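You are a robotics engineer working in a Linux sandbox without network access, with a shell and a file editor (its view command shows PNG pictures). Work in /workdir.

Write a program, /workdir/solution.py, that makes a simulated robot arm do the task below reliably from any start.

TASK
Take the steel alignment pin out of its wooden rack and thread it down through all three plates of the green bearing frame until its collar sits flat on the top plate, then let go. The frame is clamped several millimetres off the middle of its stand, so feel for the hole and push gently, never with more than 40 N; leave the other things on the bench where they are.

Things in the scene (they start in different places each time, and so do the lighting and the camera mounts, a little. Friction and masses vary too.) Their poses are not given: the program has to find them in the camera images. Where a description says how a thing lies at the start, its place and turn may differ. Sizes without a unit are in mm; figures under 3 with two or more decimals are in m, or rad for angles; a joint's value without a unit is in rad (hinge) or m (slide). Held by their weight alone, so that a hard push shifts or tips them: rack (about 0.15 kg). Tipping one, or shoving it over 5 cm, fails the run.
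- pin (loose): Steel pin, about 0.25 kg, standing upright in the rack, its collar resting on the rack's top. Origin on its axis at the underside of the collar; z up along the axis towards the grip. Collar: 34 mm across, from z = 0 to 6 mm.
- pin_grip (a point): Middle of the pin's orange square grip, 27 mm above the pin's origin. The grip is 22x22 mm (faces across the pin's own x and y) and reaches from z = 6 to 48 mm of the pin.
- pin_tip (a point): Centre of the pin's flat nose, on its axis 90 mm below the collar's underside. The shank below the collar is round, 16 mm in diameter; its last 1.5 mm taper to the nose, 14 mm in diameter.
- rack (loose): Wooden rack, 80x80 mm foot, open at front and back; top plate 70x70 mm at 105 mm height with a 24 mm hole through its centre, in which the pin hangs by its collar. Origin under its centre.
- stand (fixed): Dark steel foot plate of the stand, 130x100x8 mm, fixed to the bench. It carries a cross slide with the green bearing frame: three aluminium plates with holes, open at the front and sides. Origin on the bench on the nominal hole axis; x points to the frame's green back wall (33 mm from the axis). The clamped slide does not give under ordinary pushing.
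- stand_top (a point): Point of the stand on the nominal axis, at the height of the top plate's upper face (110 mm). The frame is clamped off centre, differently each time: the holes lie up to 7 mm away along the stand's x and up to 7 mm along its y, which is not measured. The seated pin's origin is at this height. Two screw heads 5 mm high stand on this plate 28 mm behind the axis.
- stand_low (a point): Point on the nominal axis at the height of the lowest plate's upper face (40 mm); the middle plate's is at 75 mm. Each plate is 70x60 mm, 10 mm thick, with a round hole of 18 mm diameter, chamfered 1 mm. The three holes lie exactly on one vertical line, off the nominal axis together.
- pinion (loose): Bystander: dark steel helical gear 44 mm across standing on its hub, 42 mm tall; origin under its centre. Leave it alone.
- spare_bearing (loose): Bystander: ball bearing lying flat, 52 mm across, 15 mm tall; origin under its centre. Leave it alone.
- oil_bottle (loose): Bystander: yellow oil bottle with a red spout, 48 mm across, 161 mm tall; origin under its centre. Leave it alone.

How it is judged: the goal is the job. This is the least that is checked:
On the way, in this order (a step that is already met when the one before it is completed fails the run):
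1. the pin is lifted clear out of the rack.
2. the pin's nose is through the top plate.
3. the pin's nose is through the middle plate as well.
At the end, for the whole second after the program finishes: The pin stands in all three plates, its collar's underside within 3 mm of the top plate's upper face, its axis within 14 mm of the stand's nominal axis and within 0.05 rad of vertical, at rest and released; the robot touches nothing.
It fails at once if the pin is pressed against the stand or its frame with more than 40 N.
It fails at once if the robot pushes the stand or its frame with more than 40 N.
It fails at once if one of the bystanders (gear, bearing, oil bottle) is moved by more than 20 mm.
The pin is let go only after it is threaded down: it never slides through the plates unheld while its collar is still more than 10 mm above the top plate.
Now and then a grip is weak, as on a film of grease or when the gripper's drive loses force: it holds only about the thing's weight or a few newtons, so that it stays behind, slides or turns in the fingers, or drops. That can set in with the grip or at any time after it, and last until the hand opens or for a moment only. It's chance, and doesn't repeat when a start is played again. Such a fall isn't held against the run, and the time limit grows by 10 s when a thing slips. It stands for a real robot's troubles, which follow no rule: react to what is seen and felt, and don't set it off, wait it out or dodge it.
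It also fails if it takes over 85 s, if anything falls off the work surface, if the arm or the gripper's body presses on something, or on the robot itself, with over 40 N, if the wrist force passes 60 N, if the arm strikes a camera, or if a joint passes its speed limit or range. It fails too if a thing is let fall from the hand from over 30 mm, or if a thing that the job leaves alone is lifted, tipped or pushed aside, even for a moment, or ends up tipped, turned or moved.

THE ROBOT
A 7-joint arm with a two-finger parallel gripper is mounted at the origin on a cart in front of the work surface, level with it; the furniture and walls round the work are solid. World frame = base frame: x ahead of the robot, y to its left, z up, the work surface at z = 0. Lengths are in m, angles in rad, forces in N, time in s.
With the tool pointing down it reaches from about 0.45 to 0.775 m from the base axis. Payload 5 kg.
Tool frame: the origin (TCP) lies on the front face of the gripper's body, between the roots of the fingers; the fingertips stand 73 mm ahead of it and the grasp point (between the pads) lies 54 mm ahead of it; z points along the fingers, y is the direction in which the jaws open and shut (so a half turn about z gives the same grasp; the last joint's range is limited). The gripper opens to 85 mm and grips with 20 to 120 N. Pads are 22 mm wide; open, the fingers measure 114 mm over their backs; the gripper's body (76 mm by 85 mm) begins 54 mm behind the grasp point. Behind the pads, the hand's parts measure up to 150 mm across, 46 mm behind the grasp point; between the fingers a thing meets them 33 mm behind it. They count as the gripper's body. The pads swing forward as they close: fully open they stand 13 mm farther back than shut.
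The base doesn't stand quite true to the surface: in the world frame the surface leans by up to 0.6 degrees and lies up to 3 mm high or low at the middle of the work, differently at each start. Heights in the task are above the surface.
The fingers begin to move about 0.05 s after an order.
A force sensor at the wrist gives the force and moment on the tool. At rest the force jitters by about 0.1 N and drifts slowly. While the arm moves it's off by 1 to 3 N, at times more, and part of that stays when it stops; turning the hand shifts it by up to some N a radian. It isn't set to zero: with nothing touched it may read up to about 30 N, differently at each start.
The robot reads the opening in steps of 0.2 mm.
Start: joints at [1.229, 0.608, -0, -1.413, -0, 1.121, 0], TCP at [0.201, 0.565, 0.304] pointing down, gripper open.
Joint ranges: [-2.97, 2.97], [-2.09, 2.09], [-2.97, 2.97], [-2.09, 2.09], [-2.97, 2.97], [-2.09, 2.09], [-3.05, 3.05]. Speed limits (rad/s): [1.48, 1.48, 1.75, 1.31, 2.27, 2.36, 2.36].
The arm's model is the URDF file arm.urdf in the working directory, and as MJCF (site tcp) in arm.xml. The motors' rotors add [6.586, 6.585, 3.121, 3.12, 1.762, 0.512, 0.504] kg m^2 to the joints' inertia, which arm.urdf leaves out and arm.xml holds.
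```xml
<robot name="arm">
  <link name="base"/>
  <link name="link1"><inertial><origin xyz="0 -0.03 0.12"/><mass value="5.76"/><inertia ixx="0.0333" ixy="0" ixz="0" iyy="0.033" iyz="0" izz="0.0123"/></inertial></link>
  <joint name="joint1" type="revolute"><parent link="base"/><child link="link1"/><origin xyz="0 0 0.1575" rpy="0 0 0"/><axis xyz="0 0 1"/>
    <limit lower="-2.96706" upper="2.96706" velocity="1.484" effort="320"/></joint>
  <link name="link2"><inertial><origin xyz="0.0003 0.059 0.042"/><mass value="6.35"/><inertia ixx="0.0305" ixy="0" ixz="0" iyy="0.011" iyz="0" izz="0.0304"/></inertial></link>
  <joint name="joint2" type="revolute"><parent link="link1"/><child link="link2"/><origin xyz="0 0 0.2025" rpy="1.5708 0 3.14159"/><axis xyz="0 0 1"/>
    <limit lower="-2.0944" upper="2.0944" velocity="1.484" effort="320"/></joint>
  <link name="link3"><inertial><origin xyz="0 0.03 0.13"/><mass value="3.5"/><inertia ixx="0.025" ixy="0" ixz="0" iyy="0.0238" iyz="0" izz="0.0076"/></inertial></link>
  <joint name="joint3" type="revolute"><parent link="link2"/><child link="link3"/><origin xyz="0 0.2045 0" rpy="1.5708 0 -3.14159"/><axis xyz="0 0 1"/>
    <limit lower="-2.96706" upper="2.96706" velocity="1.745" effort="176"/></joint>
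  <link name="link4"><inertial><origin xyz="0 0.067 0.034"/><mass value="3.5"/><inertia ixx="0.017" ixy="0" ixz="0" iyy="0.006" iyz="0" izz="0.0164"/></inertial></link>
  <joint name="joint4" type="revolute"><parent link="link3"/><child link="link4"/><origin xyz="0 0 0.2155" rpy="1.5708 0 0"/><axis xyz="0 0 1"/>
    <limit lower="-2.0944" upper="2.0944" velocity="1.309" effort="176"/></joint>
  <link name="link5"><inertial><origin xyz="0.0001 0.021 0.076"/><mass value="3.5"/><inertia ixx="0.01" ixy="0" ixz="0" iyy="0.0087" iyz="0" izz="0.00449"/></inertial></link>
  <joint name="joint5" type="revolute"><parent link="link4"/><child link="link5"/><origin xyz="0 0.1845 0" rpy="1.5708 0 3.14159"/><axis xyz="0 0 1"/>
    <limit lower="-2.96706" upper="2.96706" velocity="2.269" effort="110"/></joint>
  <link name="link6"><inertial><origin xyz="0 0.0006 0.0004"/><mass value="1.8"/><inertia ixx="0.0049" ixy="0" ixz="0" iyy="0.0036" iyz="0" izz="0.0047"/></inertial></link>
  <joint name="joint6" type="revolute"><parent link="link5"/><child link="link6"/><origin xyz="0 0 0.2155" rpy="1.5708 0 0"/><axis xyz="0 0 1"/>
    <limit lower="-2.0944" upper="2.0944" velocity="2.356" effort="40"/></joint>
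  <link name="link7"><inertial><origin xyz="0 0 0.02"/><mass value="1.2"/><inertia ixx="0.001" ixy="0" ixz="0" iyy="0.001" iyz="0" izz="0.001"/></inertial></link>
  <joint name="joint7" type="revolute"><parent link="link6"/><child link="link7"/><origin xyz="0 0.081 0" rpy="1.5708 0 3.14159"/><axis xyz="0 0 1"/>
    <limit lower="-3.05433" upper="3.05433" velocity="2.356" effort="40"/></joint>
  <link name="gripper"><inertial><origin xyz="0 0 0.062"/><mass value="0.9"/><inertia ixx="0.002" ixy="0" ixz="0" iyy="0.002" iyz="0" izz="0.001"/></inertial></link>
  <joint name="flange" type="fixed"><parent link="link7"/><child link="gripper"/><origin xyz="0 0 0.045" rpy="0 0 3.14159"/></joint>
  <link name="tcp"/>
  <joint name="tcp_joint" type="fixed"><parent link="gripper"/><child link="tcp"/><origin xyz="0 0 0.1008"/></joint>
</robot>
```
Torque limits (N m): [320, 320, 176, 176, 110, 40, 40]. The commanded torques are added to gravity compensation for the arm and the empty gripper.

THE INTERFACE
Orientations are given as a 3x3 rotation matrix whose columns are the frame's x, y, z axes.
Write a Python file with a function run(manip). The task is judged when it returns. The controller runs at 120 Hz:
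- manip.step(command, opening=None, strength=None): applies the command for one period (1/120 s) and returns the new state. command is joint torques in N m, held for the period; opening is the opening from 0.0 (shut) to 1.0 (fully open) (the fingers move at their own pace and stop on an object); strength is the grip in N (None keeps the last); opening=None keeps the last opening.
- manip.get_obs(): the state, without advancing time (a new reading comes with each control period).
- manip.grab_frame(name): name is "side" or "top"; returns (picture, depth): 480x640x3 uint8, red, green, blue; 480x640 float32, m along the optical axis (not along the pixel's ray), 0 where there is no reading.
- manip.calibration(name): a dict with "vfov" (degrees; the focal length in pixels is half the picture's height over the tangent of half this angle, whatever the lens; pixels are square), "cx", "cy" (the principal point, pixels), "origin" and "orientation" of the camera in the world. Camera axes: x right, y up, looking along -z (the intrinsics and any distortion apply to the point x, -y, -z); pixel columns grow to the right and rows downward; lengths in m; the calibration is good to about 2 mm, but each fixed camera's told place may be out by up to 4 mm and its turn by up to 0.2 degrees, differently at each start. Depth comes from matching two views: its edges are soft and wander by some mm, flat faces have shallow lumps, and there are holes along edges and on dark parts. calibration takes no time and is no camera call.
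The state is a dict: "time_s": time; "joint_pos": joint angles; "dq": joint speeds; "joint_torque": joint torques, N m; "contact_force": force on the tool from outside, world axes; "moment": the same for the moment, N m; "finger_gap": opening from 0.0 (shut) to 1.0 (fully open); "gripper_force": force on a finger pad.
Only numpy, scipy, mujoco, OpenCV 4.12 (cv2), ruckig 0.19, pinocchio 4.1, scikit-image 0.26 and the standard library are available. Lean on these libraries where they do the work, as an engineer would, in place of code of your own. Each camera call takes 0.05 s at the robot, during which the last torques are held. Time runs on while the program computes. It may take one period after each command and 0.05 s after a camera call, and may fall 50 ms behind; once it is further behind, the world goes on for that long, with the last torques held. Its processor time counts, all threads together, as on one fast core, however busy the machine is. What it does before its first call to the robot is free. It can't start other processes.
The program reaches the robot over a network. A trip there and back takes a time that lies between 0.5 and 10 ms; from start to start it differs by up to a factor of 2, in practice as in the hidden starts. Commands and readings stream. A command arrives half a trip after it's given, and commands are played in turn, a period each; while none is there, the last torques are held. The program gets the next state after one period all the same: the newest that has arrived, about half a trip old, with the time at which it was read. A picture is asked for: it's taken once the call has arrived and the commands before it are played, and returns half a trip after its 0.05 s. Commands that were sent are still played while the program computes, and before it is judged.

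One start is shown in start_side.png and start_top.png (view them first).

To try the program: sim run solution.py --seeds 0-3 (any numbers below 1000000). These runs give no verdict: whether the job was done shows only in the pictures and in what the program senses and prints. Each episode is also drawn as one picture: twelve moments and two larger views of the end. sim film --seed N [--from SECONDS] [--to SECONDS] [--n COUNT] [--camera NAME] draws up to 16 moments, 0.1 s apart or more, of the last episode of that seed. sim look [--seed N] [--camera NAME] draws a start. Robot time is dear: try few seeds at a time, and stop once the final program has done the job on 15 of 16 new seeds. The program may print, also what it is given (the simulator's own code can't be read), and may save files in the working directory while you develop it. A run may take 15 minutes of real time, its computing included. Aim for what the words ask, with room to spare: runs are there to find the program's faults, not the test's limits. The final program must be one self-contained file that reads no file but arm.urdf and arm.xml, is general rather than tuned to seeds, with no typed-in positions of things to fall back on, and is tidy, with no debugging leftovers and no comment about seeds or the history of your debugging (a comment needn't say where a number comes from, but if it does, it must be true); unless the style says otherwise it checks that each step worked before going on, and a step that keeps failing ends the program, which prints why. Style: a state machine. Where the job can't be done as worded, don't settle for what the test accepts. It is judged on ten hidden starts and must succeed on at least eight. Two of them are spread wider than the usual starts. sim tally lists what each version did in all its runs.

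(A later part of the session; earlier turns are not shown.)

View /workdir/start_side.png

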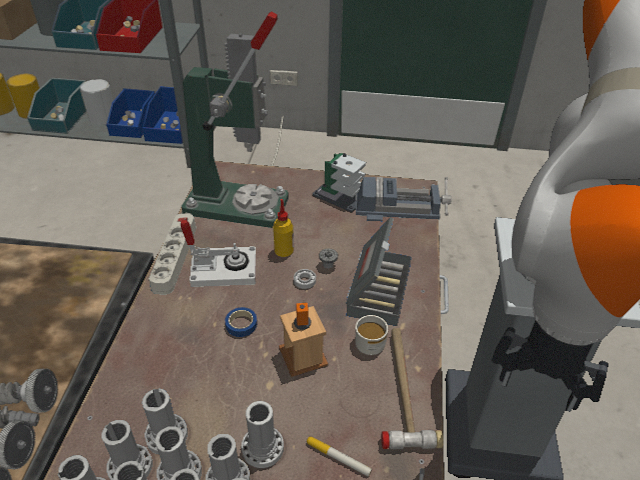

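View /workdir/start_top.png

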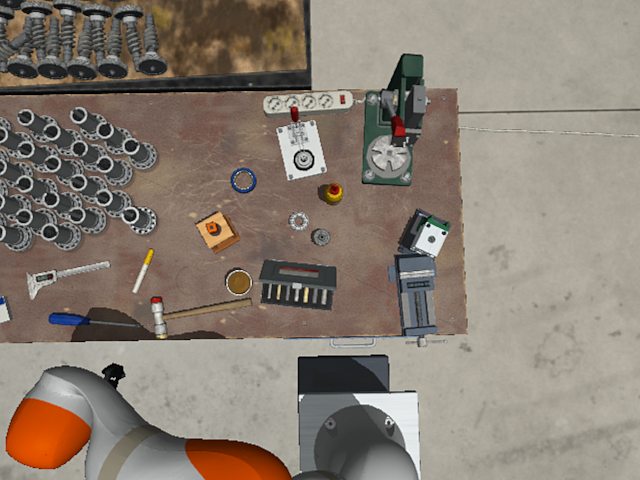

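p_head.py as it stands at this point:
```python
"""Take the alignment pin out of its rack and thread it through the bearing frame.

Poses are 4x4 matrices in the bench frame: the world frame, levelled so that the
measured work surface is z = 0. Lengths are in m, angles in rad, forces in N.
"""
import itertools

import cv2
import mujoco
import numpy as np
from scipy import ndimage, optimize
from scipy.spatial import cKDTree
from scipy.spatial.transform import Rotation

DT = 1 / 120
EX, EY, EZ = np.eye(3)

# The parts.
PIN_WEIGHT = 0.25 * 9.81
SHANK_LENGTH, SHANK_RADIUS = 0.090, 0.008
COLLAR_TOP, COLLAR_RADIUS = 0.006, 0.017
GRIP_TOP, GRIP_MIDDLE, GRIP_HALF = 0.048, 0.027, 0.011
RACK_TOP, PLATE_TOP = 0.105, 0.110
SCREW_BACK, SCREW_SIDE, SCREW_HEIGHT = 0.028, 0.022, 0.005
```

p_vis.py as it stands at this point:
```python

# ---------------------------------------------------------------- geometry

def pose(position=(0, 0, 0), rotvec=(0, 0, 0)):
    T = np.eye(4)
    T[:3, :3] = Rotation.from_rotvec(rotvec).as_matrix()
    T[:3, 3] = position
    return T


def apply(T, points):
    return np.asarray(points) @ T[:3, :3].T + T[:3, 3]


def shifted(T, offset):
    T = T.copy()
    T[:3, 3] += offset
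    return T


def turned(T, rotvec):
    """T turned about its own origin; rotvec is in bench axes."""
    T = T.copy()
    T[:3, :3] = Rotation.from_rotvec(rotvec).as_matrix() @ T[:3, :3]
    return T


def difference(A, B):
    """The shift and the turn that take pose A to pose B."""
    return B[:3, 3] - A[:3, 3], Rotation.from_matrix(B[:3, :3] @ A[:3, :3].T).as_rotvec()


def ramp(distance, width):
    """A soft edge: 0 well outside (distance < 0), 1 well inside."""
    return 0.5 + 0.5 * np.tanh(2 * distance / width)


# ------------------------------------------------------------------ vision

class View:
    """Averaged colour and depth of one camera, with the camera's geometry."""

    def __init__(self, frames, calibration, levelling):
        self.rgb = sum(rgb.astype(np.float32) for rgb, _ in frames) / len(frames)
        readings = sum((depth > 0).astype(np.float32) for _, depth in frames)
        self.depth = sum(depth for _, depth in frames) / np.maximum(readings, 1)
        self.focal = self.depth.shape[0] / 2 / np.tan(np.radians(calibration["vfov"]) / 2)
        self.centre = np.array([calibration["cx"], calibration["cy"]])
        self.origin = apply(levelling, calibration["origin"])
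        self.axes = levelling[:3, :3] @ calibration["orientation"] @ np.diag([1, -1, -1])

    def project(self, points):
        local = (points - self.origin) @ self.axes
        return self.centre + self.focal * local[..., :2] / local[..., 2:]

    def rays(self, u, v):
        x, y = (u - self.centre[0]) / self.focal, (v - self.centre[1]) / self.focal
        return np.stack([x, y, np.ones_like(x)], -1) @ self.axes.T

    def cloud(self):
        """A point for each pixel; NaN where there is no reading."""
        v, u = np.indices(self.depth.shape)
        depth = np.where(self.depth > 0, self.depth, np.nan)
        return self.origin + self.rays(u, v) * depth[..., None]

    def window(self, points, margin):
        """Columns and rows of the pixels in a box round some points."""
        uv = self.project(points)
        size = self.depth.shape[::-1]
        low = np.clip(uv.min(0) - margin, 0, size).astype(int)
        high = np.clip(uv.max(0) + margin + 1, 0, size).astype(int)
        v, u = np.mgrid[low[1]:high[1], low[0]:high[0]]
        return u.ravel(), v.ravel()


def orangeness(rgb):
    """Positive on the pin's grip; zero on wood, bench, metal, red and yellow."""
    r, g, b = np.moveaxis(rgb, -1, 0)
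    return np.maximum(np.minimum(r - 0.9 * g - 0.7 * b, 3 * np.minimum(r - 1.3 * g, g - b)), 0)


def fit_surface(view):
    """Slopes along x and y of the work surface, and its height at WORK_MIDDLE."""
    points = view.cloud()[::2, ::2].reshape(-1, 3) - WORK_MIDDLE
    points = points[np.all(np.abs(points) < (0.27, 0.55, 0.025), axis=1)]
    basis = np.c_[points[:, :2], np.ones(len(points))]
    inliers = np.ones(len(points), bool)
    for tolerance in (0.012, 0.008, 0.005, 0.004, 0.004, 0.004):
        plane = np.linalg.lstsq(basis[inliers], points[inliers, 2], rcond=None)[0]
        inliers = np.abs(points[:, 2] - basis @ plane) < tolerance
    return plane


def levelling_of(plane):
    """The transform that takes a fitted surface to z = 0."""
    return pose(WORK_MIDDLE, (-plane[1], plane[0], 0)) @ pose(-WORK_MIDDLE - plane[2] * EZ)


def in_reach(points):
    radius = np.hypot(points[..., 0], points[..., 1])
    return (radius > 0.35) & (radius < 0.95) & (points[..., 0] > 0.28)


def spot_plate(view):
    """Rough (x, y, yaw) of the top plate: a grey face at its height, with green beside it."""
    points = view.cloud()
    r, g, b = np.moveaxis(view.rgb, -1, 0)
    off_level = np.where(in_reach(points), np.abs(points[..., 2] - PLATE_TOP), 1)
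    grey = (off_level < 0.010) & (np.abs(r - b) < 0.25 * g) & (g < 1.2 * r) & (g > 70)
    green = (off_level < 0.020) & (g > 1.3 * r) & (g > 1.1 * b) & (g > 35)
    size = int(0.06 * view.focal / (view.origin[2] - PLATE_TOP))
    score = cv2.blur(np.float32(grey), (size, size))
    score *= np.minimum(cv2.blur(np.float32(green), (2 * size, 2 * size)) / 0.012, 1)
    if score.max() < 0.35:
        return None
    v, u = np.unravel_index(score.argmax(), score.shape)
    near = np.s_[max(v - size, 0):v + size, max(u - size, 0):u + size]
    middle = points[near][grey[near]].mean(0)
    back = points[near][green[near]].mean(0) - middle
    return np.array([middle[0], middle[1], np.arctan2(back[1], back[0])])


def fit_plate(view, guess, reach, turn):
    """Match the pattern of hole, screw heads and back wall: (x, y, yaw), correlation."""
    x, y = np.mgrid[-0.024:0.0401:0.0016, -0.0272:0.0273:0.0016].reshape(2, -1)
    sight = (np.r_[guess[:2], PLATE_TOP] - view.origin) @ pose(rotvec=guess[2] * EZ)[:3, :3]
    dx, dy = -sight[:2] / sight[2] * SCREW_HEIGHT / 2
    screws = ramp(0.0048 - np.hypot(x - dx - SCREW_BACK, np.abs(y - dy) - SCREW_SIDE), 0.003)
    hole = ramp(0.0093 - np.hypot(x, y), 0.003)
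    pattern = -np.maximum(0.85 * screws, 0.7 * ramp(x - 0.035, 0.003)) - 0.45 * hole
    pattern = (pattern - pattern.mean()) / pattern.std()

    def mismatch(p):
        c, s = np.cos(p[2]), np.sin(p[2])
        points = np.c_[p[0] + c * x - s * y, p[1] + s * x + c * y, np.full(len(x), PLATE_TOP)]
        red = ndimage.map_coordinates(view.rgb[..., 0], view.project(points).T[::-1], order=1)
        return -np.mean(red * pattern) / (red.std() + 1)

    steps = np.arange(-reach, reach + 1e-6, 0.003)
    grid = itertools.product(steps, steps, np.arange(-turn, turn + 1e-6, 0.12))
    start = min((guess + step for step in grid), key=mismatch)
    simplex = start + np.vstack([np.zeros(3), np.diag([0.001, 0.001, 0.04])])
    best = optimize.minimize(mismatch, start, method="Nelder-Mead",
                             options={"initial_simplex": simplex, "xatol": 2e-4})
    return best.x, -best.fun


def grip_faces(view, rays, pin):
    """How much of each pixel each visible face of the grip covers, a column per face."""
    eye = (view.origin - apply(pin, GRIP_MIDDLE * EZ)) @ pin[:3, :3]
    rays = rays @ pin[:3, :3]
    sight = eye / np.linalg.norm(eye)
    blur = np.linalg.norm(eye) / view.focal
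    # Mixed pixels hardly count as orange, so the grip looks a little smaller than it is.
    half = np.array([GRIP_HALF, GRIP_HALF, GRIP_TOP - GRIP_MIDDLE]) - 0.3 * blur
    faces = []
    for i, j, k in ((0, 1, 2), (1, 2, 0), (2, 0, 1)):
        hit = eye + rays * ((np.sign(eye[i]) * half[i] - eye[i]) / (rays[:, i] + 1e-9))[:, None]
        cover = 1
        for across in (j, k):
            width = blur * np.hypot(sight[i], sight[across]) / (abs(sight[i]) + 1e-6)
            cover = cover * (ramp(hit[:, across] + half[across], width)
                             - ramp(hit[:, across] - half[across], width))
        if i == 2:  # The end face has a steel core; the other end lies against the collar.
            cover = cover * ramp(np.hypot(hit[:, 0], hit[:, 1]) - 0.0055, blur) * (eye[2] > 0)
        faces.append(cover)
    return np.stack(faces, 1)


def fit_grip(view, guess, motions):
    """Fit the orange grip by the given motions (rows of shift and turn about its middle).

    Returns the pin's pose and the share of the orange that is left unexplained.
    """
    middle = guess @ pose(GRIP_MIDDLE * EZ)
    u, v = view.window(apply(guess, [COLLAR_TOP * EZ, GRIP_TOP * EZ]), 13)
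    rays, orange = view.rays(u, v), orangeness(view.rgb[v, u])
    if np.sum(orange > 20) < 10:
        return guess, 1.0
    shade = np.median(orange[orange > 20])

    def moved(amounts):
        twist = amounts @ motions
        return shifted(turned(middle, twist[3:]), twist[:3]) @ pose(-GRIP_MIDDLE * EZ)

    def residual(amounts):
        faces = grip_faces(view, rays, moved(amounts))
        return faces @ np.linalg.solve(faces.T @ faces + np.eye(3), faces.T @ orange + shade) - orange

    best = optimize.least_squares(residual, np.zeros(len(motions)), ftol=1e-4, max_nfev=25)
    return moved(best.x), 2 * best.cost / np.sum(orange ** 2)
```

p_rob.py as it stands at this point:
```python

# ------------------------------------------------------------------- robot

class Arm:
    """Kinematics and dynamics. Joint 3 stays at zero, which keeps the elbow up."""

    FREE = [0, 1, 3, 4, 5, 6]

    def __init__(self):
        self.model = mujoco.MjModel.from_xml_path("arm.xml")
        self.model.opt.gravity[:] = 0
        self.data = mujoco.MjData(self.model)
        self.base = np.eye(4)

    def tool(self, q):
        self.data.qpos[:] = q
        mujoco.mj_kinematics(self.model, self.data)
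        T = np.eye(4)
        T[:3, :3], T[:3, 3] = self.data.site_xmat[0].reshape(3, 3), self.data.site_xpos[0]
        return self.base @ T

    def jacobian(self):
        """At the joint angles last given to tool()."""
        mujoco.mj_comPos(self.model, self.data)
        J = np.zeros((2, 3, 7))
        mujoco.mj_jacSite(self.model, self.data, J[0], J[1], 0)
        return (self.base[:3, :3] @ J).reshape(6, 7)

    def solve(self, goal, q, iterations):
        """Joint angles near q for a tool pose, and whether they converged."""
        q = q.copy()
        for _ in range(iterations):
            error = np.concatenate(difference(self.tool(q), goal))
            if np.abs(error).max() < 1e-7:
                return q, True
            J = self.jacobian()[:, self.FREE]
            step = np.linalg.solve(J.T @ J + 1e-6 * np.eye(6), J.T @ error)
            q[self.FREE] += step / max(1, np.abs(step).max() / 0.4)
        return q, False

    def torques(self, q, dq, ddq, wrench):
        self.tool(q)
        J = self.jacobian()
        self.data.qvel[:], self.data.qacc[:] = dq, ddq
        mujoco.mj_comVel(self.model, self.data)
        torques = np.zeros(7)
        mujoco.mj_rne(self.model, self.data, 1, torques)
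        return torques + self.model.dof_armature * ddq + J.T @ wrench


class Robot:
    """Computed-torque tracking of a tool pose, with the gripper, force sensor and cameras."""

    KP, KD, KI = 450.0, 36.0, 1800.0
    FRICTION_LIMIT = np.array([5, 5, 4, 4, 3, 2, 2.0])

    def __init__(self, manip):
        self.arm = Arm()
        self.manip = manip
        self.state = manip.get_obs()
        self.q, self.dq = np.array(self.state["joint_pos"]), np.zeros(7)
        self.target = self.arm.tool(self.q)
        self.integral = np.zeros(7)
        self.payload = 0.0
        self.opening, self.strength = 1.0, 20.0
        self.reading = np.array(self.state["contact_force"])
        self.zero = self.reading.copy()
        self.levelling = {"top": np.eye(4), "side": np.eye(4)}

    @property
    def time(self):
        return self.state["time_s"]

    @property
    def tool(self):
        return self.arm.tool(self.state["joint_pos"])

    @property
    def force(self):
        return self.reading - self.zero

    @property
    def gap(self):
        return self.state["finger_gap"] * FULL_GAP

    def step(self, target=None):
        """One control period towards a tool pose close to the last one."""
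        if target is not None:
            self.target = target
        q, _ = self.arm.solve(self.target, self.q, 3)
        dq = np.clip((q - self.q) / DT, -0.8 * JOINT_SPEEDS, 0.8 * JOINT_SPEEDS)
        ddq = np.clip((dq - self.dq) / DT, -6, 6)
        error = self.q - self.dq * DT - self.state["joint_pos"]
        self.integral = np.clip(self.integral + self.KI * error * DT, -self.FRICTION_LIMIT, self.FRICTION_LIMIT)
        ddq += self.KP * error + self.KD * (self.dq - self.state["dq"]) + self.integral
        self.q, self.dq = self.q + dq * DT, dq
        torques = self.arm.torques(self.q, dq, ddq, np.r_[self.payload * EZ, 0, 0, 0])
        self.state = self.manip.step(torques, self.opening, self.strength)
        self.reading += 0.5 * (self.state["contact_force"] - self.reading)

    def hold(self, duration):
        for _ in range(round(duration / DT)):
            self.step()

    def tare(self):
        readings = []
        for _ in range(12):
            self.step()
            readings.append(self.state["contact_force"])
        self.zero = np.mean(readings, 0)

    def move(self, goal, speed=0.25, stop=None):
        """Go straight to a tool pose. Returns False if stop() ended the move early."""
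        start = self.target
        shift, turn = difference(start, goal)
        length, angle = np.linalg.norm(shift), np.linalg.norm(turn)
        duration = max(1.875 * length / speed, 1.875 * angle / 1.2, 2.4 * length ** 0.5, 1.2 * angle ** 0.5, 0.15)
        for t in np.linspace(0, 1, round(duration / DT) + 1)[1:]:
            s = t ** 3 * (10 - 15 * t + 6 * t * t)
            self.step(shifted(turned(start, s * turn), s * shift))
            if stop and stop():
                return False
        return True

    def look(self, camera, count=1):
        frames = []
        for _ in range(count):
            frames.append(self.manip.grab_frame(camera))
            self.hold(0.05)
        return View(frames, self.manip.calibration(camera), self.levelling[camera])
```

```bash
cd /workdir; python3 - <<'E'
s=open('p_head.py').read()
s=s.replace("import numpy as np\n","import numpy as np\nimport ruckig\n")
s=s.rstrip()+'''
PLATE_SPACING = 0.035
TALLEST_BYSTANDER = 0.161

# The robot.
JOINT_SPEEDS = np.array([1.48, 1.48, 1.75, 1.31, 2.27, 2.36, 2.36])
FULL_GAP, GRASP_POINT, FINGER_TIP, PAD_HALF = 0.085, 0.054, 0.073, 0.011
SENSOR_BACK = 0.1008                     # the force sensor sits at the flange
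WORK_MIDDLE = np.array([0.6, 0.1, 0.0])  # the surface is fitted round this point

# The way of working.
OPEN_GAP = 0.052
LIGHT_GRIP, FIRM_GRIP = 20.0, 90.0
PROBE_FORCE, SEAT_FORCE, BUMP_FORCE = 5.0, 12.0, 15.0
SLIDE_ALLOWANCE = 0.035                  # how far the pin can slide and still be held
CARRY_HEIGHT = TALLEST_BYSTANDER + SLIDE_ALLOWANCE + SHANK_LENGTH + GRIP_MIDDLE
SEARCH_PITCH, SEARCH_RADIUS = 0.004, 0.0125
WANTED_CLEARANCE = 0.02

# Unit motions for fitting a pose: three shifts, then three turns.
MOTIONS = np.diag([0.002, 0.002, 0.002, 0.1, 0.1, 0.1])


class Failure(Exception):
    """The job cannot be carried on."""

'''
open('p_head.py','w').write(s)
s=open('p_vis.py').read()
s=s.replace('''def ramp(''','''def grip_middle(pin):
    return apply(pin, GRIP_MIDDLE * EZ)


def raised(pin):
    """The pin's pose straight above, with its grip at carrying height."""
    return shifted(pin, (CARRY_HEIGHT - grip_middle(pin)[2]) * EZ)


def unit(vector):
    return vector / (np.linalg.norm(vector, axis=-1, keepdims=True) + 1e-12)


def beyond(vector, deadband, limit):
    """The part of a vector beyond a dead band, at most limit long."""
    return unit(vector) * np.clip(np.linalg.norm(vector) - deadband, 0, limit)


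def ramp(''')
s=s.replace("apply(pin, GRIP_MIDDLE * EZ)) @ pin","grip_middle(pin)) @ pin")
s=s.replace('''    def window(''','''    def sample(self, uv):
        """Colours at a 2-D array of pixel positions."""
        return cv2.remap(self.rgb, np.float32(uv), None, cv2.INTER_LINEAR)

    def across(self, point):
        """The level direction across the line of sight to a point."""
        return unit(np.cross(point - self.origin, EZ))

    def window(''')
s=s.rstrip()+'''


def spot_grip(view):
    """Rough top of the pin's grip: the largest small orange patch over the bench."""
    points = view.cloud()
    orange = orangeness(view.rgb) > np.maximum(0.2 * view.rgb[..., 0], 25)
    labels, _ = ndimage.label(orange & in_reach(points) & (np.abs(points[..., 2] - 0.125) < 0.14))
    spots = []
    for label, box in enumerate(ndimage.find_objects(labels), 1):
        patch = points[box][labels[box] == label]
        if 15 < len(patch) < 400:
            spots.append(np.r_[np.median(patch[:, :2], 0), np.percentile(patch[:, 2], 85)])
    return spots


def shank_scores(view, empty, origins, axes):
    """How clearly a shank shows at each origin and axis: two edges round something new.

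    empty is an earlier view by the same camera, without the pin at that place.
    """
    along = np.linspace(-0.015, 0.004 - SHANK_LENGTH, 18)
    uv = view.project(origins[:, None] + along[:, None] * axes[:, None])
    normal = unit(uv[:, :1] - uv[:, -1:])[..., ::-1] * (1, -1)
    radius = SHANK_RADIUS * view.focal / ((origins[0] - view.origin) @ view.axes[:, 2])

    def contrast(a, b, scale):
        return np.tanh(np.abs(a - b) @ np.full(3, 1 / scale / 3, np.float32))

    score = 0
    for side in (normal, -normal):
        inner, outer = uv + (radius - 0.8) * side, uv + (radius + 0.8) * side
        inside = view.sample(inner)
        score = score + contrast(inside, view.sample(outer), 40) * contrast(inside, empty.sample(inner), 12)
    return score.mean(1) / 2


def lowest_orange(view, pin):
    """How far down the pin's expected axis the grip is seen to reach."""
    heights = np.arange(-SLIDE_ALLOWANCE, COLLAR_TOP, 0.001)
    towards = view.origin - pin[:3, 3]
    across = unit(np.cross(towards, pin[:3, 2]))
    face = pin[:3, 3] + GRIP_HALF * np.cross(pin[:3, 2], across)
    points = face + heights[:, None, None] * pin[:3, 2] + np.linspace(-0.01, 0.01, 9)[:, None] * across
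    rgb = view.sample(view.project(points))
    rows = np.mean(orangeness(rgb) > np.maximum(0.3 * rgb[..., 0], 15), 1) > 0.4
    return heights[rows].min(initial=COLLAR_TOP)


def find_standing_pin(views, spot, height):
    """The pose of a pin that stands upright near a spot, averaged over the cameras that see it."""
    motions = MOTIONS[[0, 1, 5]]
    guesses = [pose([spot[0], spot[1], height], yaw * EZ) for yaw in (0, np.pi / 6, np.pi / 3)]
    pin, misfit = min((fit_grip(views["top"], guess, motions) for guess in guesses), key=lambda fit: fit[1])
    if misfit > 0.35:
        return None
    second, misfit = fit_grip(views["side"], pin, motions)
    shift, turn = difference(pin, second)
    if misfit > 0.35 or np.linalg.norm(shift) > 0.018:
        return pin
    return shifted(turned(pin, turn / 2 * (abs(turn[2]) < 0.2)), shift / 2)


def resting_pose(middle, heading, ground):
    """How a pin settles on the ground (a point cloud) with its grip's middle over a place.

    The pin's y axis comes out level and its x axis downward.
    """
    direction = np.array([np.cos(heading), np.sin(heading)])
    along = np.r_[np.linspace(0.002 - SHANK_LENGTH, -0.01, 8), COLLAR_TOP / 2, GRIP_TOP] - GRIP_MIDDLE
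    radii = np.r_[np.full(8, SHANK_RADIUS), COLLAR_RADIUS, GRIP_HALF]
    ground = ground[np.linalg.norm(ground[:, :2] - middle[:2], axis=1) < 0.15]
    _, under = cKDTree(ground[:, :2]).query(middle[:2] + along[:, None] * direction, 20)
    floor = np.percentile(ground[under, 2], 25, axis=1)
    floor[(floor < 0.006) | (floor > 0.06)] = 0  # bare bench, or something overhead
    slopes = np.linspace(-0.5, 0.5, 101)
    heights = np.max(floor + radii - slopes[:, None] * along, 1)
    best = np.argmin(heights - slopes * (GRIP_MIDDLE + 0.01))  # the lowest centre of mass
    return (pose([middle[0], middle[1], heights[best]], heading * EZ)
            @ pose(rotvec=(np.pi / 2 - slopes[best]) * EY) @ pose(-GRIP_MIDDLE * EZ))


def find_lying_pin(view, empty, spot):
    """The pose of a pin that lies with its grip near a spot."""
    headings = np.arange(0, 2 * np.pi, 0.01)
    axes = unit(np.c_[np.cos(headings), np.sin(headings), np.full(len(headings), 0.1)])
    ground = empty.cloud().reshape(-1, 3)
    middle = spot - GRIP_HALF * EZ
    for _ in range(2):
        scores = shank_scores(view, empty, middle - GRIP_MIDDLE * axes, axes)
        pin = resting_pose(middle, headings[scores.argmax()], ground)
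        fits = [fit_grip(view, pin @ pose(rotvec=roll * EZ), MOTIONS[:2]) for roll in (0, 0.4, 0.8, 1.2)]
        fitted, misfit = min(fits, key=lambda fit: fit[1])
        middle = grip_middle(fitted)
    if misfit > 0.45 or scores.max() < 0.15:
        return None
    return shifted(pin, middle - grip_middle(pin))

'''
s=s.replace('''def spot_grip(view):
    """Rough top of the pin's grip: the largest small orange patch over the bench."""''','''def orange_spots(view):
    """The tops of the orange patches over the bench that could be the pin's grip."""''')
open('p_vis.py','w').write(s)

s=open('p_rob.py').read()
s=s[:s.index('class Robot')]
s=s.replace('''    def torques(''','''    def reach(self, goal, near=None):
        """Joint angles for a tool pose, well inside the ranges and off singularities, or None."""
        if near is None:
            bearing = np.arctan2(goal[1, 3], goal[0, 3])
            near = np.array([bearing, 0.6, 0, -1.4, 0, 1.1, bearing + np.arctan2(goal[0, 1], goal[1, 1])])
            near[6] = near[6] % (2 * np.pi) - np.pi
        q, converged = self.solve(goal, near, 20)
        inside = np.all(np.abs(q) < self.model.jnt_range[:, 1] - 0.12)
        return q if converged and inside and q[3] < -0.3 and q[5] > 0.25 else None

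    def spheres(self, q):
        """Centres and radii of balls that cover forearm, wrist, hand and open fingers."""
        tool = self.tool(q)
        elbow, wrist = self.data.body("link4").xpos, self.data.body("link6").xpos
        forearm = apply(self.base, np.linspace(wrist, elbow, 5))
        return np.vstack([forearm, apply(tool, self.HAND[:, :3])]), np.r_[np.full(5, 0.1), self.HAND[:, 3]]

    def torques(''')
s=s.replace('''    FREE = [0, 1, 3, 4, 5, 6]
''','''    FREE = [0, 1, 3, 4, 5, 6]
    HAND = np.array([(0, 0, -0.14, 0.06), (0, 0, -0.08, 0.05), (0, 0, -0.03, 0.046),
                     (0, 0.048, 0.008, 0.027), (0, -0.048, 0.008, 0.027),
                     (0, 0.034, 0.05, 0.015), (0, -0.034, 0.05, 0.015)])
''')
s+='''def profile(speed, acceleration):
    """A jerk-limited run from 0 to 1, a value for each control period."""
    request, trajectory = ruckig.InputParameter(1), ruckig.Trajectory(1)
    request.current_position, request.target_position = [0.0], [1.0]
    request.max_velocity, request.max_acceleration = [speed], [acceleration]
    request.max_jerk = [6 * acceleration]
    ruckig.Ruckig(1).calculate(request, trajectory)
    for t in np.arange(DT, trajectory.duration + DT, DT):
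        yield trajectory.at_time(min(t, trajectory.duration))[0][0]


class Robot:
    """Computed-torque control of the arm, with the gripper, the force sensor and the cameras."""

    KP, KD, KI, MAX_INTEGRAL = 450.0, 36.0, 1500.0, 1.0

    def __init__(self, manip):
        self.arm = Arm()
        self.manip = manip
        self.state = manip.get_obs()
        self.q, self.dq = np.array(self.state["joint_pos"]), np.zeros(7)
        self.integral = np.zeros(7)
        self.payload = 0.0
        self.opening, self.strength = FULL_GAP, LIGHT_GRIP
        self.wrench = np.r_[self.state["contact_force"], self.state["moment"]]
        self.zero = self.wrench.copy()

    @property
    def target(self):
        """The commanded tool pose."""
        return self.arm.tool(self.q)

    @property
    def force(self):
        return (self.wrench - self.zero)[:3]

    @property
    def gap(self):
        return self.state["finger_gap"] * FULL_GAP

    def moment_about(self, point):
        lever = apply(self.target, -SENSOR_BACK * EZ) - point
        return (self.wrench - self.zero)[3:] + np.cross(lever, self.force)

    def bumped(self):
        return np.linalg.norm(self.force) > BUMP_FORCE

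    def send(self, ddq):
        torques = self.arm.torques(self.q, self.dq, ddq, np.r_[self.payload * EZ, 0, 0, 0])
        self.state = self.manip.step(torques, self.opening / FULL_GAP, self.strength)
        self.wrench += 0.5 * (np.r_[self.state["contact_force"], self.state["moment"]] - self.wrench)

    def step(self, q):
        """One control period towards joint angles close to the last ones."""
        dq = np.clip((q - self.q) / DT, -0.7 * JOINT_SPEEDS, 0.7 * JOINT_SPEEDS)
        error = self.q - self.dq * DT - self.state["joint_pos"]  # readings are about a period old
        self.integral = np.clip(self.integral + self.KI * error * DT, -self.MAX_INTEGRAL, self.MAX_INTEGRAL)
        feedback = self.KP * error + self.KD * (self.dq - self.state["dq"]) + self.integral
        ddq = np.clip((dq - self.dq) / DT, -8, 8)
        self.q, self.dq = self.q + dq * DT, dq
        self.send(ddq + feedback)

    def step_tool(self, target):
        self.step(self.arm.solve(target, self.q, 2)[0])

    def hold(self, duration=DT):
        for _ in range(round(duration / DT)):
            self.step(self.q)

    def coast(self):
        """Leave torques that merely bear the load, fit to be held while the program is busy."""
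        self.send(self.integral)

    def brake(self):
        while self.dq.any():
            self.step(self.q + self.dq * DT * max(0, 1 - 7 * DT / np.abs(self.dq).max()))

    def tare(self):
        """Zero the force sensor. Returns the force that it showed."""
        readings = []
        for _ in range(12):
            self.hold()
            readings.append(self.wrench.copy())
        before, self.zero = self.zero, np.mean(readings, 0)
        return (self.zero - before)[:3]

    def move(self, goal, speed, stop):
        """Go straight to a tool pose. Returns False if stop() ended the move early."""
        start = self.target
        shift, turn = difference(start, goal)
        length = max(np.linalg.norm(shift), 0.3 * np.linalg.norm(turn), 1e-4)
        for s in profile(speed / length, 0.7 / length):
            self.step_tool(shifted(turned(start, s * turn), s * shift))
            if stop():
                self.brake()
                return False
        return True

    def swing(self, goal, stop):
        """Go to joint angles. Returns False if stop() ended the move early."""
        start = self.q
        span = max(np.max(np.abs(goal - start) / JOINT_SPEEDS), 1e-4)
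        for s in profile(0.45 / span, 0.8 / span):
            self.step(start + s * (goal - start))
            if stop():
                self.brake()
                return False
        return True

    def fingers(self, gap, strength, duration):
        """Change opening and grip evenly, giving way to what the hand meets meanwhile."""
        settings = np.linspace((self.opening, self.strength), (gap, strength), round(duration / DT))
        for self.opening, self.strength in settings:
            self.step_tool(shifted(self.target, 0.0006 * beyond(self.force, 3.0, 10) * DT))

    def photograph(self, camera, count):
        frames = []
        for _ in range(count):
            self.coast()
            frames.append(self.manip.grab_frame(camera))
            self.hold(0.05)
        self.coast()
        return frames, self.manip.calibration(camera)

'''
open('p_rob.py','w').write(s)
E
cat > p_job.py <<'E'

# ---------------------------------------------------------------- planning

def grasp_on(pin, lean, flipped):
    """The tool's pose in the pin's frame: jaws along its y, the hand leaning towards its -x."""
    pad_reach = (FINGER_TIP - GRASP_POINT) * np.cos(lean) + PAD_HALF * np.sin(lean)
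    tool = (pin @ pose((COLLAR_TOP + 0.005 + pad_reach) * EZ, -lean * EY)
            @ pose(GRASP_POINT * EZ, np.pi * (EX if flipped else EY)))
    lowest = apply(tool, [(PAD_HALF, 0, FINGER_TIP), (-PAD_HALF, 0, FINGER_TIP)])[:, 2].min()
    return np.linalg.inv(pin) @ shifted(tool, max(0, 0.004 - lowest) * EZ)


class Planner:
    """Chooses how to hold the pin so that the arm reaches both places and keeps clear of things."""

    def __init__(self, robot, cloud, pin, hole, across):
        self.robot, self.arm, self.pin, self.hole, self.across = robot, robot.arm, pin, hole, across
        self.standing = pin[2, 2] > 0.9
        points = cloud[(cloud[..., 2] > 0.012) & (cloud[..., 0] > 0.33)]
        local = apply(np.linalg.inv(pin), points)
        # The pin, and what it stands in, are of known shape and no obstacle to the hand.
        own = (np.hypot(local[:, 0], local[:, 1]) < (0.06 if self.standing else 0.024)) & (local[:, 2] < 0.06)
        frame = (np.linalg.norm(points[:, :2] - hole[:2], axis=1) < 0.065) & (points[:, 2] < PLATE_TOP + 0.015)
        self.at_pick, self.at_place = cKDTree(points[~own]), cKDTree(points[~own & ~frame])

    def clearance(self, obstacles, waypoints):
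        self.robot.hold()
        path = np.vstack([np.linspace(a, b, 8) for a, b in zip(waypoints, waypoints[1:])])
        centres, radii = map(np.concatenate, zip(*map(self.arm.spheres, path)))
        distances, _ = obstacles.query(centres, distance_upper_bound=radii.max() + WANTED_CLEARANCE)
        return min(np.min(distances - radii), WANTED_CLEARANCE)

    def visit(self, start, pin, grasp, obstacles):
        """Joint angles above a pin pose, and the clearance on the way there and down."""
        high = self.arm.reach(raised(pin) @ grasp)
        low = None if high is None else self.arm.reach(pin @ grasp, high)
        if low is None:
            self.robot.hold()
            return None, -np.inf
        return high, self.clearance(obstacles, [start, high, low])

    def picks(self):
        """Pin poses (its faces are alike) with grasps, the most wanted first."""
        if self.standing:
            faces = [self.pin @ pose(rotvec=k * np.pi / 2 * EZ) for k in range(4)]
            faces.sort(key=lambda face: -face[0, 0])
            leans = (0.1, 0.25, 0.4)
        else:
            faces, leans = [self.pin], (0.75, 0.95, 0.6, 1.15, 1.35)
        for lean, face in itertools.product(leans, faces[:2]):
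            for flipped in (True, False):
                yield face, grasp_on(face, lean, flipped)

    def seats(self):
        """Seated pin poses in which the side camera can see a turn between the jaws."""
        seats = (pose(self.hole, yaw * EZ) for yaw in sorted(np.radians(np.arange(-180, 180, 18)), key=abs))
        return [seat for seat in seats if abs(seat[:3, 0] @ self.across) > 0.45]

    def plan(self):
        """(pin, grasp, joints above the pin, seat, joints above the seat), or None."""
        best, best_clearance = None, -0.003
        for pin, grasp in self.picks():
            over_pin, first = self.visit(self.robot.q, pin, grasp, self.at_pick)
            for seat in self.seats():
                if first <= best_clearance:
                    break
                over_seat, second = self.visit(over_pin, seat, grasp, self.at_place)
                if min(first, second) > best_clearance:
                    best, best_clearance = (pin, grasp, over_pin, seat, over_seat), min(first, second)
            if best_clearance >= WANTED_CLEARANCE:
                break
        print("DBG plan", best_clearance, best and (np.arccos(-best[1][2, 2]), best[2], best[4]))
        return best


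def search_pattern(across):
    """Offsets to feel at: a hexagonal grid, tried first along the side camera's line of sight."""
    along = np.cross(EZ, across)
    grid = [SEARCH_PITCH * ((i + j / 2) * along + j * np.sqrt(0.75) * across)
            for i in range(-6, 7) for j in range(-4, 5)]
    grid = [offset for offset in grid if np.linalg.norm(offset) < SEARCH_RADIUS]
    return sorted(grid, key=lambda offset: np.hypot(offset @ along, 2 * offset @ across))


# ----------------------------------------------------------- state machine

class Job:
    """Each state is a method that does one step, checks it and returns the next state."""

    MAX_VISITS = 5

    def __init__(self, manip):
        self.robot = Robot(manip)
        self.lookout = self.robot.q.copy()  # from here the arm hides nothing on the bench
        self.levelling = {}                 # for each camera, from its world to the bench frame
        self.first_views = self.views = None
        self.holes = {}                     # the top plate's hole, as each camera sees it
        self.hole = None                    # their mean
        self.pick = self.seat = None        # pin poses: where it is taken, where it goes
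        self.over_pick = self.over_seat = None
        self.grasp = None                   # the tool's pose in the pin's frame

    def run(self):
        state, visits = self.survey, collections.Counter()
        try:
            while state:
                name = state.__name__
                self.say(name)
                visits[name] += 1
                if visits[name] > self.MAX_VISITS:
                    raise Failure(f"'{name}' was tried {self.MAX_VISITS} times without success")
                state = state()
            self.say("done: the pin is seated and released")
        except Failure as failure:
            self.say(f"giving up: {failure}")
        self.robot.hold(0.3)
        self.robot.coast()

    # Helpers.

    def say(self, text):
        print(f"{self.robot.state['time_s']:5.1f} s  {text}")

    def look(self, camera, count=2):
        return View(*self.robot.photograph(camera, count), self.levelling[camera])

    @property
    def pin(self):
        """Where the held pin is believed to be."""
        return self.robot.target @ np.linalg.inv(self.grasp)

    @property
    def across(self):
        return self.views["side"].across(self.hole)

    def holding(self):
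        return 0.016 < self.robot.gap < 0.034

    def trouble(self):
        return self.robot.bumped() or not self.holding()

    def move_pin(self, pin, speed):
        return self.robot.move(pin @ self.grasp, speed, self.trouble)

    def pull_up(self, height, speed=0.15):
        """Raise the hand, which may start out pressing down; stop if something holds it back."""
        robot = self.robot
        if not robot.move(shifted(robot.target, height * EZ), speed, lambda: robot.force[2] < -25):
            raise Failure("the hand is caught on something")

    def after_trouble(self):
        if self.holding():
            self.robot.hold(0.3)
        if self.holding():
            raise Failure("the pin or the hand ran into something")
        self.say("the pin has slipped out of the fingers")
        return self.retreat

    def push(self, force, speed, floor):
        """Lower the pin, yielding sideways, until it bears the force or its origin is down at floor.

        Returns True if it came to bear.
        """
        robot = self.robot
        trail = collections.deque(maxlen=24)
        rate = 0.0
        for _ in range(round(12 / DT)):
            pin = self.pin
            if pin[2, 3] < floor or not self.holding():
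                return False
            trail.append(pin[:3, 3])
            at_rest = len(trail) == trail.maxlen and np.linalg.norm(trail[-1] - trail[0]) < 0.00012
            if (at_rest and robot.force[2] > 0.7 * force) or np.linalg.norm(robot.force) > 25:
                return True
            # Full speed while free; once the pin bears, the speed follows the missing force.
            wanted = speed if robot.force[2] < 0.4 * force else 0.0007 * (force - robot.force[2])
            rate = min(wanted, rate + 0.1 * DT)
            velocity = 0.001 * beyond(robot.force * (1, 1, 0), 0.6, 8) - rate * EZ
            target = shifted(robot.target, velocity * DT)
            if pin[2, 3] - SHANK_LENGTH < PLATE_TOP - PLATE_SPACING:
                # Two plates set the pin's direction: turn with them, about a point between them.
                pivot = np.r_[pin[:2, 3], PLATE_TOP - PLATE_SPACING / 2]
                spin = 0.08 * beyond(robot.moment_about(pivot) * (1, 1, 0), 0.25, 0.6)
                target = pose(pivot, spin * DT) @ pose(-pivot) @ target
            robot.step_tool(target)
        return True

    # States.

    def survey(self):
        """Measure the work surface and find the hole in the top plate."""
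        self.views, planes = {}, []
        for camera in ("top", "side"):
            shot = self.robot.photograph(camera, 3)
            planes.append(fit_surface(View(*shot, np.eye(4))))
            self.levelling[camera] = levelling_of(planes[-1])
            self.views[camera] = View(*shot, self.levelling[camera])
        self.first_views = self.views
        self.robot.arm.base = levelling_of(np.mean(planes, 0))
        guess = spot_plate(self.views["top"])
        plate, match = (None, 0) if guess is None else fit_plate(self.views["top"], guess, 0.009, 0.48)
        if match < 0.7:
            self.say("the bearing frame is not to be seen")
            return self.survey
        self.holes = {"top": np.r_[plate[:2], PLATE_TOP]}
        plate, match = fit_plate(self.views["side"], plate, 0.015, 0)
        if match > 0.7:
            self.holes["side"] = np.r_[plate[:2], PLATE_TOP]
        self.hole = np.mean(list(self.holes.values()), 0)
        print("DBG holes", self.holes, match)
        return self.find_pin

    def find_pin(self):
        """Find the pin, standing or fallen, and plan how to take it to the frame."""
        top, pin = self.views["top"], None
        for spot in sorted(orange_spots(top), key=lambda spot: -spot[2]):
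            in_frame = np.linalg.norm((spot - self.hole)[:2]) < 0.015
            if abs(spot[2] - RACK_TOP - GRIP_TOP) < 0.02:
                pin = find_standing_pin(self.views, spot, PLATE_TOP if in_frame else RACK_TOP)
                if pin is not None and in_frame:
                    return self.inspect
            elif spot[2] < 0.08 and self.views is not self.first_views:
                pin = find_lying_pin(top, self.first_views["top"], spot)
                if pin is not None:
                    pin = shifted(pin, self.hole - self.holes["top"])
            print("DBG spot", spot, None if pin is None else (pin[:3, 3], pin[:3, 2]))
            if pin is not None:
                break
        else:
            self.say("the pin is not to be seen, standing or lying")
            return self.look_again
        plan = Planner(self.robot, top.cloud(), pin, self.hole, self.across).plan()
        if plan is None:
            raise Failure("the pin cannot be reached and taken to the frame without touching other things")
        self.pick, self.grasp, self.over_pick, self.seat, self.over_seat = plan
        return self.approach

    def approach(self):
        """Bring the open fingers down round the grip."""
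        robot = self.robot
        robot.opening = OPEN_GAP
        robot.tare()
        if not robot.swing(self.over_pick, lambda: np.linalg.norm(robot.force) > 2 * BUMP_FORCE):
            raise Failure("the hand ran into something on its way to the pin")
        robot.tare()
        goal = self.pick @ self.grasp
        if robot.move(shifted(goal, 0.05 * EZ), 0.2, robot.bumped):
            robot.tare()
            if robot.move(goal, 0.05, lambda: np.linalg.norm(robot.force) > 6):
                return self.grip
        self.say("the fingers met something on the way down")
        return self.retreat

    def grip(self):
        """Close lightly, so that the pin can centre itself, then firmly."""
        robot = self.robot
        robot.tare()
        robot.fingers(0.012, LIGHT_GRIP, 0.8)
        robot.fingers(0.0, FIRM_GRIP, 0.4)
        print("DBG grip", robot.gap, robot.force, robot.state["gripper_force"])
        if not self.holding():
            self.say("the fingers did not close on the grip")
            robot.fingers(OPEN_GAP, LIGHT_GRIP, 0.5)
            return self.retreat
        return self.lift

    def lift(self):
        """Lift a little, check that the pin comes along firmly, then lift it clear."""
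        robot, standing = self.robot, self.pick[2, 2] > 0.9
        before = lowest_orange(self.look("side", 1), self.pin)
        robot.payload = PIN_WEIGHT
        if not self.move_pin(shifted(self.pick, (0.06 if standing else 0.015) * EZ), 0.12):
            return self.after_trouble()
        slide = before - lowest_orange(self.look("side", 1), self.pin)
        print("DBG lift", before, slide, robot.force, robot.state["gripper_force"])
        if (standing and slide > 0.005) or robot.state["gripper_force"] < FIRM_GRIP / 2:
            self.say("the grip is weak")
            return self.put_back
        if not self.move_pin(raised(self.pick), 0.2):
            return self.after_trouble()
        return self.carry

    def put_back(self):
        """Set the pin down where it was and open, to take a new grip."""
        robot = self.robot
        robot.tare()
        self.push(PROBE_FORCE, 0.025, self.pick[2, 3])
        robot.payload = 0.0
        if not self.holding():
            return self.after_trouble()
        robot.fingers(OPEN_GAP, LIGHT_GRIP, 0.6)
        return self.grip if robot.move(self.pick @ self.grasp, 0.05, robot.bumped) else self.retreat

    def carry(self):
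        """Take the pin over the other things to above the frame."""
        robot = self.robot
        robot.tare()
        if not robot.swing(self.over_seat,
                           lambda: not self.holding() or np.linalg.norm(robot.force) > 2 * BUMP_FORCE):
            return self.after_trouble()
        robot.tare()
        return self.sight

    def sight(self):
        """See how the shank really hangs; set it upright and in line with the hole."""
        robot = self.robot
        view, pin, tool = self.look("side"), self.pin, robot.target
        pivot, jaws = apply(tool, GRASP_POINT * EZ), tool[:3, 1]

        def best_of(angles, offsets):
            angles, offsets = (grid.ravel() for grid in np.meshgrid(angles, offsets))
            turns = Rotation.from_rotvec(angles[:, None] * jaws)
            origins = pivot + turns.apply(pin[:3, 3] - pivot) + offsets[:, None] * self.across
            scores = shank_scores(view, self.first_views["side"], origins, turns.apply(pin[:3, 2]))
            robot.hold(0.03)
            return max(zip(scores, angles, offsets))

        offsets = np.arange(-0.012, 0.0121, 0.0003)
        score, angle, offset = best_of([0.0], offsets)
        _, rough, _ = best_of(np.arange(-0.7, 0.7, 0.02), offsets[::4])
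        free = best_of(rough + np.arange(-0.03, 0.031, 0.005), offsets)
        print("DBG sight", score, offset, free, (self.hole - self.holes.get("side", self.hole)) @ self.across)
        if abs(free[1]) > 0.02 and free[0] > 1.1 * score:
            score, angle, offset = free
        if score < 0.12:
            self.say("the shank does not stand out from what is behind it; going by feel alone")
            return self.probe
        offset = offset + (self.hole - self.holes["side"]) @ self.across if "side" in self.holes else 0
        seen = pose(pivot + offset * self.across, angle * jaws) @ pose(-pivot) @ pin
        self.grasp = np.linalg.inv(seen) @ tool
        if abs(angle) < 0.06:
            return self.probe
        self.say(f"the pin has turned by {angle:.2f} rad between the fingers")
        if robot.arm.reach(self.seat @ self.grasp, robot.q) is None:
            raise Failure("the arm cannot hold the turned pin upright over the frame")
        return self.sight if self.move_pin(raised(self.seat), 0.1) else self.after_trouble()

    def probe(self):
        """Touch the top plate at one place after another until the nose sinks into the hole."""
        robot = self.robot
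        on_plate = PLATE_TOP + SHANK_LENGTH
        height = on_plate + SLIDE_ALLOWANCE
        for offset in search_pattern(self.across):
            if not self.move_pin(shifted(self.seat, offset + (height - PLATE_TOP) * EZ), 0.12):
                return self.withdraw
            robot.tare()
            # A weak grip lets the pin ride up until its collar meets the fingers: go deeper than that.
            if not self.push(PROBE_FORCE, 0.018, on_plate - 0.016):
                return self.thread if self.holding() else self.after_trouble()
            print("DBG touch", offset, self.pin[:3, 3] - self.hole, robot.force)
            self.pull_up(0.003)
            if robot.tare()[2] > 0.5 * PIN_WEIGHT:
                self.say("the pin stays behind on the plate")
                return self.regrip
            height = self.pin[2, 3]
        self.say("the hole was not found")
        return self.withdraw

    def regrip(self):
        """Renew the grip while the plate bears the pin, opening too briefly for it to topple."""
        robot = self.robot
        robot.opening = robot.gap + 0.008
        robot.hold(0.1)
        robot.opening = 0.0
        robot.fingers(0.0, FIRM_GRIP, 0.4)
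        return self.withdraw

    def thread(self):
        """Push the pin down through the plates until the collar bears on the top one."""
        robot = self.robot
        bears = self.push(SEAT_FORCE, 0.02, PLATE_TOP - 0.016)
        if not self.holding():
            return self.after_trouble()
        print("DBG seat", self.pin[:3, 3] - self.hole, self.pin[:3, 2], robot.force, robot.moment_about(self.pin[:3, 3]))
        if not bears:
            raise Failure("the pin went down without meeting the frame")
        if self.pin[2, 3] > PLATE_TOP + SLIDE_ALLOWANCE or np.linalg.norm(robot.force[:2]) > SEAT_FORCE / 2:
            self.say("the pin sticks before the collar is down")
            return self.withdraw
        return self.release

    def withdraw(self):
        """Draw the pin up clear of the frame for a new look at it."""
        if not self.holding():
            return self.after_trouble()
        self.pull_up(CARRY_HEIGHT - grip_middle(self.pin)[2], 0.06)
        self.robot.tare()
        return self.sight if self.holding() else self.after_trouble()

    def release(self):
        """Ease off, open, and rise clear of the pin."""
        robot = self.robot
        robot.payload = 0.0
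        robot.fingers(0.015, LIGHT_GRIP, 0.4)
        robot.fingers(OPEN_GAP, LIGHT_GRIP, 0.5)
        robot.hold(0.15)
        if robot.gap < OPEN_GAP - 0.008:
            raise Failure("the fingers do not open")
        self.pull_up(0.12)
        return self.inspect

    def inspect(self):
        """See that the pin stands in the frame with its collar down."""
        view = self.look("side")
        seat = self.holes.get("side", self.hole)
        motions = np.vstack([np.r_[0.002 * self.across, 0, 0, 0], MOTIONS[[2, 5]]])
        fits = [fit_grip(view, pose(seat, yaw * EZ), motions) for yaw in (0, np.pi / 6, np.pi / 3)]
        pin, misfit = min(fits, key=lambda fit: fit[1])
        print("DBG inspect", pin[:3, 3] - seat, misfit)
        if misfit < 0.4 and np.linalg.norm(pin[:3, 3] - seat) < (0.005 if "side" in self.holes else 0.012):
            return None
        self.say("the pin is not seen seated")
        return self.retreat

    def retreat(self):
        """Take the empty hand up and out of the cameras' way."""
        robot = self.robot
        robot.payload = 0.0
        robot.tare()
        self.pull_up(max(0, CARRY_HEIGHT - apply(robot.target, GRASP_POINT * EZ)[2]), 0.2)
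        robot.opening, robot.strength = OPEN_GAP, LIGHT_GRIP
        if not robot.swing(self.lookout, lambda: np.linalg.norm(robot.force) > 2 * BUMP_FORCE):
            raise Failure("the hand ran into something on its way back")
        return self.look_again

    def look_again(self):
        self.robot.hold(0.2)
        self.views = {camera: self.look(camera, 3) for camera in self.levelling}
        return self.find_pin


def run(manip):
    Job(manip).run()
E
sed -i 's/^import itertools/import collections\nimport itertools/' p_head.py
cat > build.sh <<'E'
cat p_head.py p_vis.py p_rob.py p_job.py | grep -v '"DBG' > solution.py
cat p_head.py p_vis.py p_rob.py p_job.py p_log.py > dev.py
E
sh build.sh
cat > t2.py <<'E'
from solution import *
import pickle
np.set_printoptions(precision=4,suppress=True,linewidth=150)
d=pickle.load(open('data/l5591.pkl','rb'));a=Arm();a.base=d['base'];L=d['L']
t=np.array([l[0]['time_s'] for l in L]);W=np.array([np.r_[l[0]['contact_force'],l[0]['moment']] for l in L]);z=W[(t>17.7)&(t<18.1)].mean(0)
for s in(19,20,21,22,23):
    k=(t>s)&(t<s+.3);w=W[k].mean(0)-z;print(w,w[3]/w[1],a.tool(L[np.argmax(k)][2])[2,3]-.109)
q=np.array([1.229,.608,0,-1.413,0,1.121,0.4]);print(a.reach(a.tool(q)))
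g=a.tool(q);b=np.arctan2(g[1,3],g[0,3]);print((b+np.arctan2(g[0,1],g[1,1]))%(2*np.pi)-np.pi)
E
python3 t2.py; sim run dev.py --seeds 1-2
```

```text
[ 1.3806  2.5581  0.876   0.8379 -0.4677  0.0859] 0.3275629067231682 0.16509658137246475
[ 2.3652  4.1986  1.3949  1.2743 -0.7044  0.1387] 0.3035031708470836 0.1500965811087685
[ 3.2534  5.7694  2.0403  1.609  -0.9075  0.1851] 0.27888554471018845 0.13509658081254294
[ 4.0214  7.4434  2.4692  1.949  -1.1093  0.236 ] 0.26183628505220813 0.12009658048698048
[ 4.9542  9.4775  3.2513  2.3401 -1.3497  0.301 ] 0.2469060471334531 0.10509658013572988
[ 1.229  0.608  0.    -1.413  0.     1.121  0.4  ]
0.4012745249505256
seed 1: stopped at 24.38 s: the program stopped with an error, or used up its computing time (24.38 s, 0.28 s of it while the program computed)
  peaks (forces smoothed over 0.04 s; joint_speed as a share of its limit): {'wrist_N': 10.02, 'joint_speed': 0.45}
  printed:
    Traceback (most recent call last):
      File "/workdir/dev.py", line 1013, in run
        pickle.dump(dict(L=s.L,F=s.F,base=RB[0].arm.base,lev=RB[0].levelling,cal={n:m.calibration(n) for n in('top','side')}),open(f'data/l{k}.pkl','wb'))
                                                             ^^^^^^^^^^^^^^^
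    AttributeError: 'Robot' object has no attribute 'levelling'
      0.0 s  survey
    DBG holes {'top': array([0.5923, 0.0553, 0.11  ]), 'side': array([0.594 , 0.0498, 0.11  ])} 0.9205494196955606
      0.7 s  find_pin
    DBG spot [0.5745 0.267  0.1504] (array([0.5764, 0.265 , 0.105 ]), array([0., 0., 1.]))
    DBG plan 0.02 (np.float64(0.09999999999999945), array([ 0.457 ,  0.5943,  0.    , -1.2583, -0.0679,  1.2262,  0.776 ]), array([ 0.0918,  0.4882,  0.    , -1.4251, -0.0091,  1.1392,  0.0952]))
      1.0 s  approach
      5.5 s  grip
    DBG grip 0.02088969555035129 [-0.9154 -0.4056  3.54  ] 87.79093623161316
      6.8 s  lift
    DBG lift 0.006 0.0 [ 0.1175  0.1283 -2.691 ] 87.93979525566101
      8.9 s  carry
     10.5 s  sight
    DBG sight 0.6150575 -0.0009000000000000032 (np.float32(0.6148164), np.float64(6.730727086790012e-16), np.float64(-0.0009000000000000032)) 0.00046958824371020035
     10.8 s  probe
    DBG touch [ 0. -0.  0.] [-0.     -0.      0.0897] [-0.239   0.2776  5.0971]
    DBG touch [-0.0005  0.004   0.    ] [-0.0005  0.004   0.0899] [-0.4373 -0.2809  5.2672]
     17.4 s  thread
    DBG seat [ 0.0004 -0.0035 -0.0004] [ 0. -0.  1.] [-1.1506  0.1324 12.9296] [-0.1111  0.0927 -0.0003]
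     21.6 s  release
     23.9 s  inspect
    DBG inspect [-0.0007 -0.0001  0.0018] 0.03850904791210363
     24.1 s  done: the pin is seated and released
    key 52125
seed 2: stopped at 25.07 s: the program stopped with an error, or used up its computing time (25.07 s, 0.23 s of it while the program computed)
  peaks (forces smoothed over 0.04 s; joint_speed as a share of its limit): {'wrist_N': 10.89, 'joint_speed': 0.45}
  printed:
    Traceback (most recent call last):
      File "/workdir/dev.py", line 1013, in run
        pickle.dump(dict(L=s.L,F=s.F,base=RB[0].arm.base,lev=RB[0].levelling,cal={n:m.calibration(n) for n in('top','side')}),open(f'data/l{k}.pkl','wb'))
                                                             ^^^^^^^^^^^^^^^
    AttributeError: 'Robot' object has no attribute 'levelling'
      0.0 s  survey
    DBG holes {'top': array([ 0.5669, -0.0701,  0.11  ]), 'side': array([ 0.5691, -0.0608,  0.11  ])} 0.9101024783137085
      0.7 s  find_pin
    DBG spot [0.6129 0.3661 0.1477] (array([0.6145, 0.3718, 0.105 ]), array([0., 0., 1.]))
    DBG plan 0.02 (np.float64(0.09999999999999945), array([ 0.5737,  0.8074,  0.    , -0.8957, -0.0835,  1.3835,  1.0817]), array([-0.1305,  0.4213,  0.    , -1.5331,  0.0249,  1.0861, -0.1406]))
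      0.9 s  approach
      5.3 s  grip
    DBG grip 0.02088969555035129 [-1.1173 -2.3072  3.4113] 87.67896294593811
      6.6 s  lift
    DBG lift 0.005000000000000032 0.0010000000000000009 [ 0.0965 -0.2069 -2.7228] 87.91514754295349
      8.7 s  carry
     10.8 s  sight
    DBG sight 0.85421634 -0.004800000000000002 (np.float32(0.8580886), np.float64(0.005000000000000671), np.float64(-0.004500000000000002)) 0.0015536492633876958
     11.2 s  probe
    DBG touch [ 0. -0.  0.] [-0.     -0.      0.0906] [-0.2976 -0.0558  4.7656]
    DBG touch [-0.0004  0.004   0.    ] [-0.0004  0.004   0.0906] [0.0138 0.4084 5.4797]
     17.6 s  thread
    DBG seat [ 0.     -0.0044  0.0009] [-0.  0.  1.] [ 0.9871  0.157  12.7827] [-0.0323  0.0646  0.0048]
     22.3 s  release
     24.5 s  inspect
    DBG inspect [-0.0011 -0.0001  0.0008] 0.051590417588515174
     24.8 s  done: the pin is seated and released
    key 43238
seed 1 drawn, picture: /workdir/pics/film_11_1.png
seed 2 drawn, picture: /workdir/pics/film_11_2.png
2 run
```

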